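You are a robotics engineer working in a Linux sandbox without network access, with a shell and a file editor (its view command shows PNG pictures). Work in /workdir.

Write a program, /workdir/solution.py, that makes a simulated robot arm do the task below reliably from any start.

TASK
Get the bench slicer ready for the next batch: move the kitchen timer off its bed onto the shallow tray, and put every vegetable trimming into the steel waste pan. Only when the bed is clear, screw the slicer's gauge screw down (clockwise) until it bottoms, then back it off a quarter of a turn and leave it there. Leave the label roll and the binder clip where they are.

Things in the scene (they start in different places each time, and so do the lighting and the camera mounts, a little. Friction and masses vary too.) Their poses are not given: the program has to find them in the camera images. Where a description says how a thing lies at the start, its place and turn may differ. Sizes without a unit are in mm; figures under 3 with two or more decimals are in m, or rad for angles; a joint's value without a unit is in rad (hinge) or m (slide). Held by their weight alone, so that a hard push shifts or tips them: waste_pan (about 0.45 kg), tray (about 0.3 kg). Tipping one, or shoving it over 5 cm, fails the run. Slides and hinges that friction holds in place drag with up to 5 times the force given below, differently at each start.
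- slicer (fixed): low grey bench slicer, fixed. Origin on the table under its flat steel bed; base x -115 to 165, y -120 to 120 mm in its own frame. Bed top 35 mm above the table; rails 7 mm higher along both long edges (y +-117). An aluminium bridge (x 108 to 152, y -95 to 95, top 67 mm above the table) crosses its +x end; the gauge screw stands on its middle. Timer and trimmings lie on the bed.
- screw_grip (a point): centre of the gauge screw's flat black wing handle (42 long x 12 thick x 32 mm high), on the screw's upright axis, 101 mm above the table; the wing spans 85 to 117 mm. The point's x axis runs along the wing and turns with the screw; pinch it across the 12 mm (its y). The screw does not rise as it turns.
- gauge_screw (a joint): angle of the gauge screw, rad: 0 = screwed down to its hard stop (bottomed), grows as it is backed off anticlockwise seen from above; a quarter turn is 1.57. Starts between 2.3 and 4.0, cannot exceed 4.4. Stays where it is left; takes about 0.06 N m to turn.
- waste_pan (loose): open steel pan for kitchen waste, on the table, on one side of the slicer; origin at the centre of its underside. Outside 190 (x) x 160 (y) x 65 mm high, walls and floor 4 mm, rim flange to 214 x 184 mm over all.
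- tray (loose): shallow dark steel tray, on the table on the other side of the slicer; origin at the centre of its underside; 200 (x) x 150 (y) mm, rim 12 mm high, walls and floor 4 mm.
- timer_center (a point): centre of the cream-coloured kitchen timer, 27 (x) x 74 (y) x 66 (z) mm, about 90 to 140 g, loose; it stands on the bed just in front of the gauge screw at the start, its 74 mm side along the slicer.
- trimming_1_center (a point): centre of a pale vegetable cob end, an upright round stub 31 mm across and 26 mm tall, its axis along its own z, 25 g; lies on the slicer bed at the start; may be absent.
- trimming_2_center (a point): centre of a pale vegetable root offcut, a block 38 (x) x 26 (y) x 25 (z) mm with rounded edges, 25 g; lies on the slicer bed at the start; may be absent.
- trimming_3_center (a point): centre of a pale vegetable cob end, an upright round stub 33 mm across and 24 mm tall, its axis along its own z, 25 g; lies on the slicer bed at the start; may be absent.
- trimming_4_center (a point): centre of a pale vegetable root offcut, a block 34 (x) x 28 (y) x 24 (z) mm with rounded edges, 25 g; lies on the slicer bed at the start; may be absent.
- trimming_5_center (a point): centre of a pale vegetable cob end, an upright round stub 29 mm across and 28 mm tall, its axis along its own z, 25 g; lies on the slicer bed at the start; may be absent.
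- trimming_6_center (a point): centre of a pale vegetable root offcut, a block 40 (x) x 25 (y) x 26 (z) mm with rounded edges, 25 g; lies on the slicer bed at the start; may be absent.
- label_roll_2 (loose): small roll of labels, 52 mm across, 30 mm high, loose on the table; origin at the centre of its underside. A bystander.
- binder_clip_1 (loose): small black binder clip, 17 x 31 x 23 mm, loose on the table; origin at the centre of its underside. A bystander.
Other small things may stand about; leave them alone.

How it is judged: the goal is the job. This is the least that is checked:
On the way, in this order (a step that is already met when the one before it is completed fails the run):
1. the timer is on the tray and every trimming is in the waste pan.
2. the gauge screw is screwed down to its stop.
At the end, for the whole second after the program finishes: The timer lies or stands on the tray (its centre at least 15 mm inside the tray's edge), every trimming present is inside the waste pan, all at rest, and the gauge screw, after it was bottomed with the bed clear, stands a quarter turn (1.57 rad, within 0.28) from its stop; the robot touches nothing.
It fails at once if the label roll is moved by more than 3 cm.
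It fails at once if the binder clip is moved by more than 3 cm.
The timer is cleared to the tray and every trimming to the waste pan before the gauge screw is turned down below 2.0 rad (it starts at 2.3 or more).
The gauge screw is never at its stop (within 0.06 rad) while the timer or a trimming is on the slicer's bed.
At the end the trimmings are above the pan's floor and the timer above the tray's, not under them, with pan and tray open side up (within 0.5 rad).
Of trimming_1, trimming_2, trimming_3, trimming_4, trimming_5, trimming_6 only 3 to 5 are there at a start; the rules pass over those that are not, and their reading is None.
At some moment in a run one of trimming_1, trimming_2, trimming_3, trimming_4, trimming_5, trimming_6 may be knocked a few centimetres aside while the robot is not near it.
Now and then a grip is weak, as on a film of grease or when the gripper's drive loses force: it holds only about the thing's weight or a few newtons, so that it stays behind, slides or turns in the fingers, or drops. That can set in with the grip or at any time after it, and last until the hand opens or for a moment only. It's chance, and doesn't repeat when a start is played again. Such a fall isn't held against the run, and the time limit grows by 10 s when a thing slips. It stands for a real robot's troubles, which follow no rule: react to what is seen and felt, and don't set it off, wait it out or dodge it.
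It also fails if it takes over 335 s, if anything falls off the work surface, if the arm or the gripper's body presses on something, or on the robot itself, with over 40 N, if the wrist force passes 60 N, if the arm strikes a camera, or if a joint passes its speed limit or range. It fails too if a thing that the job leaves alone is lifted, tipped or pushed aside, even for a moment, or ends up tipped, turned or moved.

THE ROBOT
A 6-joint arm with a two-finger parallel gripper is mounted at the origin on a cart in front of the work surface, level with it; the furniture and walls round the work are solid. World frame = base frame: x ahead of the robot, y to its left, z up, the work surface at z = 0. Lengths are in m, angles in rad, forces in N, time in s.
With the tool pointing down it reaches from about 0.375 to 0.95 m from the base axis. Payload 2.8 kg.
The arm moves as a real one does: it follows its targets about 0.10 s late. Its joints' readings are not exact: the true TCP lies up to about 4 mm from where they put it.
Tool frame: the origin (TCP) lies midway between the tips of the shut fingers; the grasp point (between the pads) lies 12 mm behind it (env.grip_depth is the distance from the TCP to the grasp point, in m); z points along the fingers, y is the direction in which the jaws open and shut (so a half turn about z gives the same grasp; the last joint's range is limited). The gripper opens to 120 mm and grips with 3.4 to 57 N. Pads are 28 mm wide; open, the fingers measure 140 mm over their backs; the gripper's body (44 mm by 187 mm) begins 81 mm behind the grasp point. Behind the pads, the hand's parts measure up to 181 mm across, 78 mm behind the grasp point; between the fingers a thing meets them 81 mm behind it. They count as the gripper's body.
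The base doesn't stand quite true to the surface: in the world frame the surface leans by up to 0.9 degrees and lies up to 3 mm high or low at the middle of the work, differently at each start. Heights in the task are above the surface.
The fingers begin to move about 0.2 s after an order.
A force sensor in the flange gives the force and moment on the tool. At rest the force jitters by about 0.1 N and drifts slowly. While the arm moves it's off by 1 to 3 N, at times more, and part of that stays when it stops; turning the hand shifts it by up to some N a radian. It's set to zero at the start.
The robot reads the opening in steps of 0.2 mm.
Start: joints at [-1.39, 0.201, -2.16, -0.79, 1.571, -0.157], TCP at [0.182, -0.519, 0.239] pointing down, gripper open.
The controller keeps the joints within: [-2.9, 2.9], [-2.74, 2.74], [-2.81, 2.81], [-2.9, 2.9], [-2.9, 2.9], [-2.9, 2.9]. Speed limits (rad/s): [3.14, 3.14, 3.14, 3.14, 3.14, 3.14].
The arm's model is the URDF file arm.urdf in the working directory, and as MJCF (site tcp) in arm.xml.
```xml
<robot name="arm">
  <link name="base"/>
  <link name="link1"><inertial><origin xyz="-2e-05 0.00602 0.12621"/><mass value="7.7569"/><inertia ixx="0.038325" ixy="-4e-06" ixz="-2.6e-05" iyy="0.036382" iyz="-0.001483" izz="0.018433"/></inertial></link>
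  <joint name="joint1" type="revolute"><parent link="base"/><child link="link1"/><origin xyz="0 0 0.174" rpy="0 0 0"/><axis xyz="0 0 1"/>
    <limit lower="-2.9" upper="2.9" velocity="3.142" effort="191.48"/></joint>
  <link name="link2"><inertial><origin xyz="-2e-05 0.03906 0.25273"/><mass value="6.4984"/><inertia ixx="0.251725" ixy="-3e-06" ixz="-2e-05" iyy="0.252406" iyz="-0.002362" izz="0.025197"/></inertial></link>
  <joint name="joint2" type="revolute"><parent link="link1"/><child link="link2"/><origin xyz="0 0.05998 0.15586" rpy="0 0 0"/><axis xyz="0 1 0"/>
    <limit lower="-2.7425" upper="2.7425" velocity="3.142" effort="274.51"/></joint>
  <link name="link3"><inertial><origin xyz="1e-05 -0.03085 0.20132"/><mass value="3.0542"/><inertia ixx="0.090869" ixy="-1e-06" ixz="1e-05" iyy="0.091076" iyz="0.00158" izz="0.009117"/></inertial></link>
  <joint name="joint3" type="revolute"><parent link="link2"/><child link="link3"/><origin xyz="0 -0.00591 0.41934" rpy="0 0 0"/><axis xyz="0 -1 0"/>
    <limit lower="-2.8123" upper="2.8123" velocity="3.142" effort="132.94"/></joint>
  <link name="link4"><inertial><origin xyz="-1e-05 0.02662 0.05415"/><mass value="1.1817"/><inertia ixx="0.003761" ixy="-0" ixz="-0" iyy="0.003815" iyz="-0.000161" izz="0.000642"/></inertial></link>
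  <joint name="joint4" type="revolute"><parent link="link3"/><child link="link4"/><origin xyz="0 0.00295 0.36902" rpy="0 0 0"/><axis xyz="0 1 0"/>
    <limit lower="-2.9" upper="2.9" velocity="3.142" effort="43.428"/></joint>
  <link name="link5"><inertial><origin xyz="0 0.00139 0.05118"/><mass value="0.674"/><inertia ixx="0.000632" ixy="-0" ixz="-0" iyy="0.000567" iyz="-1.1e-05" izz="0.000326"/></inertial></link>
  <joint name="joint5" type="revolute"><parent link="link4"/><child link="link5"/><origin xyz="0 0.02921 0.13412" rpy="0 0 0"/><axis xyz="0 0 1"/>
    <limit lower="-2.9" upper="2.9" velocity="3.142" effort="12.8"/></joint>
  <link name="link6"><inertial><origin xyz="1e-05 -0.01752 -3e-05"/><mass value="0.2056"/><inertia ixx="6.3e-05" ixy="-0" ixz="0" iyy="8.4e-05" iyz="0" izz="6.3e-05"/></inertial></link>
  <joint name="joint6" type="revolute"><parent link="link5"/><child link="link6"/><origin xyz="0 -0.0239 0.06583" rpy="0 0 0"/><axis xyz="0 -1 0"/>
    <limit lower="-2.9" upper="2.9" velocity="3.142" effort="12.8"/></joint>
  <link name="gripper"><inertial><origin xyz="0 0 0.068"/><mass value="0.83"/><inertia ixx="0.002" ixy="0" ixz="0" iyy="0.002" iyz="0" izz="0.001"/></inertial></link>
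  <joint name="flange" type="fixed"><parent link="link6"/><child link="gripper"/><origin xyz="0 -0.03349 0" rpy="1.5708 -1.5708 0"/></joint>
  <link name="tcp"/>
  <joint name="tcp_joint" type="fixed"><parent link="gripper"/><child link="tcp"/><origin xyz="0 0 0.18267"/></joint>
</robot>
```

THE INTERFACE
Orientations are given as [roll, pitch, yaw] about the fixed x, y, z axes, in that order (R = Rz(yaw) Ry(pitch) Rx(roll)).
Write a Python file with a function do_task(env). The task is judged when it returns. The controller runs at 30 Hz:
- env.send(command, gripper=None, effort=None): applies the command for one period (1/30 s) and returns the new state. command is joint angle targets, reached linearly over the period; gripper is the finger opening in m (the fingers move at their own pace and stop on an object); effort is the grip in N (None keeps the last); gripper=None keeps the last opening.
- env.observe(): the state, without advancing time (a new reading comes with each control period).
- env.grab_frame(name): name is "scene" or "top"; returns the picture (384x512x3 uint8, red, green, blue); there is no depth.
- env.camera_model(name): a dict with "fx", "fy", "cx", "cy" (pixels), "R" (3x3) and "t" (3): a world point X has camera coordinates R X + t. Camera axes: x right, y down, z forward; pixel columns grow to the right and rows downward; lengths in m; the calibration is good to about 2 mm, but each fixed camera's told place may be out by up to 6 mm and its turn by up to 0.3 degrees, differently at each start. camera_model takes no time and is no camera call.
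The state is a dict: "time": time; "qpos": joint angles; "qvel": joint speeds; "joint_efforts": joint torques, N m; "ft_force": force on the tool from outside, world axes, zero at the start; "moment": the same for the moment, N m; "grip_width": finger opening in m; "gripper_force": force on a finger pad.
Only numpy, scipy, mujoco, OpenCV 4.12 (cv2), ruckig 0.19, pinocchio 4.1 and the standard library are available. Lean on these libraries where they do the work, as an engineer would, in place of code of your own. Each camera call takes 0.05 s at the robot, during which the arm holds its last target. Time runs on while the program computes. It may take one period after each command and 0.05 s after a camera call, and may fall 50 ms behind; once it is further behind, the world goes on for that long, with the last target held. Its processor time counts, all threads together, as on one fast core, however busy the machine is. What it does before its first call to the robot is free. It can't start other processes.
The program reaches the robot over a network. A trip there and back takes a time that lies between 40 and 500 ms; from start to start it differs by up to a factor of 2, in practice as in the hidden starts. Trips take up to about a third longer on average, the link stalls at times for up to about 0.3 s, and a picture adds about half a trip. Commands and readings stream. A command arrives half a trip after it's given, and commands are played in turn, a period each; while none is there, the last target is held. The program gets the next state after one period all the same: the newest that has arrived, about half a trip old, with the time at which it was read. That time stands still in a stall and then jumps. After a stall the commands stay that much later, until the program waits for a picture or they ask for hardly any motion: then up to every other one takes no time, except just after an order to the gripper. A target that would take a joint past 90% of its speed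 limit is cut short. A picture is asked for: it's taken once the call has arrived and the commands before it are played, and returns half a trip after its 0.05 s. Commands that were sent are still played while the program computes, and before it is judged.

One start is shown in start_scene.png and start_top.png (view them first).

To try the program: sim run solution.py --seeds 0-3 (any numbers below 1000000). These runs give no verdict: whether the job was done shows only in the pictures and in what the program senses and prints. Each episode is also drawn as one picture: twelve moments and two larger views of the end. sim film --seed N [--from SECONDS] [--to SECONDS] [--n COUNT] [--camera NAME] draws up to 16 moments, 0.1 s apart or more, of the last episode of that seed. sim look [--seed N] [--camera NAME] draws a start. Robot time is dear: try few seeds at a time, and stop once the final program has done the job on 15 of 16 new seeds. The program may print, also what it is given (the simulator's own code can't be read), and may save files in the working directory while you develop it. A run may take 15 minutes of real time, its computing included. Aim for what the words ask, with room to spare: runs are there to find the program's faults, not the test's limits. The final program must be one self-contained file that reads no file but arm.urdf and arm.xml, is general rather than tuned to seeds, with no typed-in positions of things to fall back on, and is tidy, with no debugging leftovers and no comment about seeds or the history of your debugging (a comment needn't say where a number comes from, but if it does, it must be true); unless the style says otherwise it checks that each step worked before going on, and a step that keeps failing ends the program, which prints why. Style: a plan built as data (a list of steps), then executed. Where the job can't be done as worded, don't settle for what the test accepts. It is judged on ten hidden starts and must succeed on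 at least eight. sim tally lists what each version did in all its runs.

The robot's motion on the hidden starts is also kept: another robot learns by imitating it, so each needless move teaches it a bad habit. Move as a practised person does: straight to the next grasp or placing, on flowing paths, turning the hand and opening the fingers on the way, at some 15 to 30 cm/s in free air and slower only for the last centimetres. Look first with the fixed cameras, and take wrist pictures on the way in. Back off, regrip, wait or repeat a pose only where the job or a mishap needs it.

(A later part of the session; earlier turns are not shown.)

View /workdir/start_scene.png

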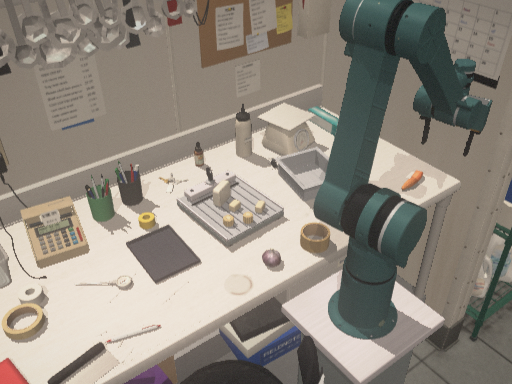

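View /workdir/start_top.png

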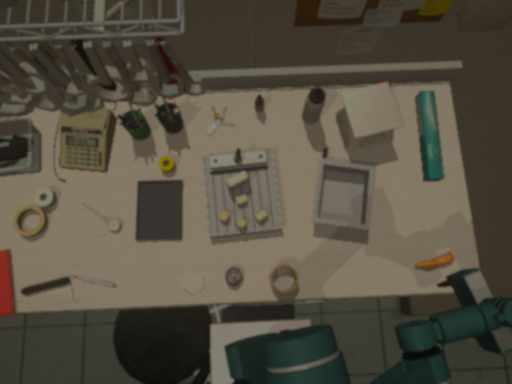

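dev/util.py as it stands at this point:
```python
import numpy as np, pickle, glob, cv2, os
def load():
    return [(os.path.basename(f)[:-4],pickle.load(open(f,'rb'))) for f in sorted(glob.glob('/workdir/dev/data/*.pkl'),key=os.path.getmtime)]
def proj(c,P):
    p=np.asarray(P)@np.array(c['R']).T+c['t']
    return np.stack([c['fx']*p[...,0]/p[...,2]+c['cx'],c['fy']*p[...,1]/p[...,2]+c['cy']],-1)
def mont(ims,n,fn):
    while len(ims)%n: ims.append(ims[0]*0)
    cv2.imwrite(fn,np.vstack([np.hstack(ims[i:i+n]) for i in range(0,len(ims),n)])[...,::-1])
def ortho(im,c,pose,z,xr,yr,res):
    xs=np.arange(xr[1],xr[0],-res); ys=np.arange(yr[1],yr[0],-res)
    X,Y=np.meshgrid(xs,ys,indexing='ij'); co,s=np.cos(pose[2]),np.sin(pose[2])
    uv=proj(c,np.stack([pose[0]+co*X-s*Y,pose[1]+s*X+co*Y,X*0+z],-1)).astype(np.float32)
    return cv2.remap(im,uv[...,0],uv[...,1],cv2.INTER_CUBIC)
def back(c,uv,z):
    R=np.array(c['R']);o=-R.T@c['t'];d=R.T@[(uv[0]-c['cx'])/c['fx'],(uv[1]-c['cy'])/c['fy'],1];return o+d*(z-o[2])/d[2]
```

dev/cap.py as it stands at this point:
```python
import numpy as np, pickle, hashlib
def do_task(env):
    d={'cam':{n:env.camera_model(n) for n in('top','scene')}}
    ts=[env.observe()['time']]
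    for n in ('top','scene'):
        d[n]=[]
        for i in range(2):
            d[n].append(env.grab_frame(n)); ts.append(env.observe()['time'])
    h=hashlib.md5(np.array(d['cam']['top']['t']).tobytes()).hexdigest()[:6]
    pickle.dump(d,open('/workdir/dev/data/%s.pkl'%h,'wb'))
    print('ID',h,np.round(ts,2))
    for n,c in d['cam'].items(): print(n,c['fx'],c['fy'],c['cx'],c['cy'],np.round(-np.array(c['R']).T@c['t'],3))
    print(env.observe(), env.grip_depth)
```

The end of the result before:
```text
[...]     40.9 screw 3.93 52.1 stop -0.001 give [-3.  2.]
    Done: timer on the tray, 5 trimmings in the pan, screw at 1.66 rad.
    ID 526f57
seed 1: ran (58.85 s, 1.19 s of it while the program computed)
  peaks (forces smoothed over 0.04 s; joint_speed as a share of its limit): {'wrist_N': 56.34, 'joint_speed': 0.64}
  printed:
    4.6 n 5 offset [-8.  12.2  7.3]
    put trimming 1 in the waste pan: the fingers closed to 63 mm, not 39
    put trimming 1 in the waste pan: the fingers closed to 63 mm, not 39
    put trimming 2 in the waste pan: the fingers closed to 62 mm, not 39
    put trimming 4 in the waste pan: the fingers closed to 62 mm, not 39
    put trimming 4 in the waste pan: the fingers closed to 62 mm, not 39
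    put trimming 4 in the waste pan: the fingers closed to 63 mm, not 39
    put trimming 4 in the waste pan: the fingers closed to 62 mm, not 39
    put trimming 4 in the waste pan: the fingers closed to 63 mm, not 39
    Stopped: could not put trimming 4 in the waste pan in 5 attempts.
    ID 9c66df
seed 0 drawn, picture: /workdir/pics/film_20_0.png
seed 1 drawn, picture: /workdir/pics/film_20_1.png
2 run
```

```bash
cd /workdir/dev; cat > pl.py <<'E'
from util import *
import sys
d=pickle.load(open('data/%s.pkl'%sys.argv[1],'rb'));L=d['log']
t=np.array([l[2]['time'] for l in L]);a,b=(float(sys.argv[3]),float(sys.argv[4])) if len(sys.argv)>3 else (0,t[-1])
g=lambda k:np.array([l[2][k] for l in L]).reshape(len(L),-1)
P=np.array([l[0] for l in L])
rows=[('F',g('ft_force')),('Mz',g('moment')[:,2:]),('w,cmd,gf',np.c_[g('grip_width')*1e3,[l[1]*1e3 for l in L],g('gripper_force')]),('z,speed',np.c_[P[:,2],np.r_[0,np.linalg.norm(np.diff(P[:,:3],axis=0),axis=1)*30]]),('yaw,q6',np.c_[P[:,3],g('qpos')[:,5]])]
im=np.full((220*len(rows),1800,3),255,np.uint8);m=(t>=a)&(t<=b);X=lambda t:(t-a)/(b-a)*1790
for s in range(int(a)+1,int(b)+1): cv2.line(im,(int(X(s)),0),(int(X(s)),2000),(230,230,230));cv2.putText(im,str(s),(int(X(s)),1095),0,.35,0)
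for i,(n,Y) in enumerate(rows):
    lo,hi=Y[m].min(),Y[m].max();f=lambda y:220*i+210-(y-lo)/(hi-lo)*190;cv2.putText(im,'%s %.2f..%.2f'%(n,lo,hi),(5,220*i+14),0,.5,0)
    if lo<0<hi: cv2.line(im,(0,int(f(0))),(1800,int(f(0))),(180,180,180))
    for y,c in zip(Y[m].T,((0,0,255),(0,160,0),(255,0,0))): cv2.polylines(im,[np.c_[X(t[m]),f(y)].astype(np.int32)],False,c)
cv2.imwrite(sys.argv[2],im)
E
python3 pl.py 526f57 /tmp/a.png; python3 pl.py 9c66df /tmp/b.png 0 24
```

View /tmp/a.png

View /tmp/b.png

View /workdir/pics/film_20_1.png

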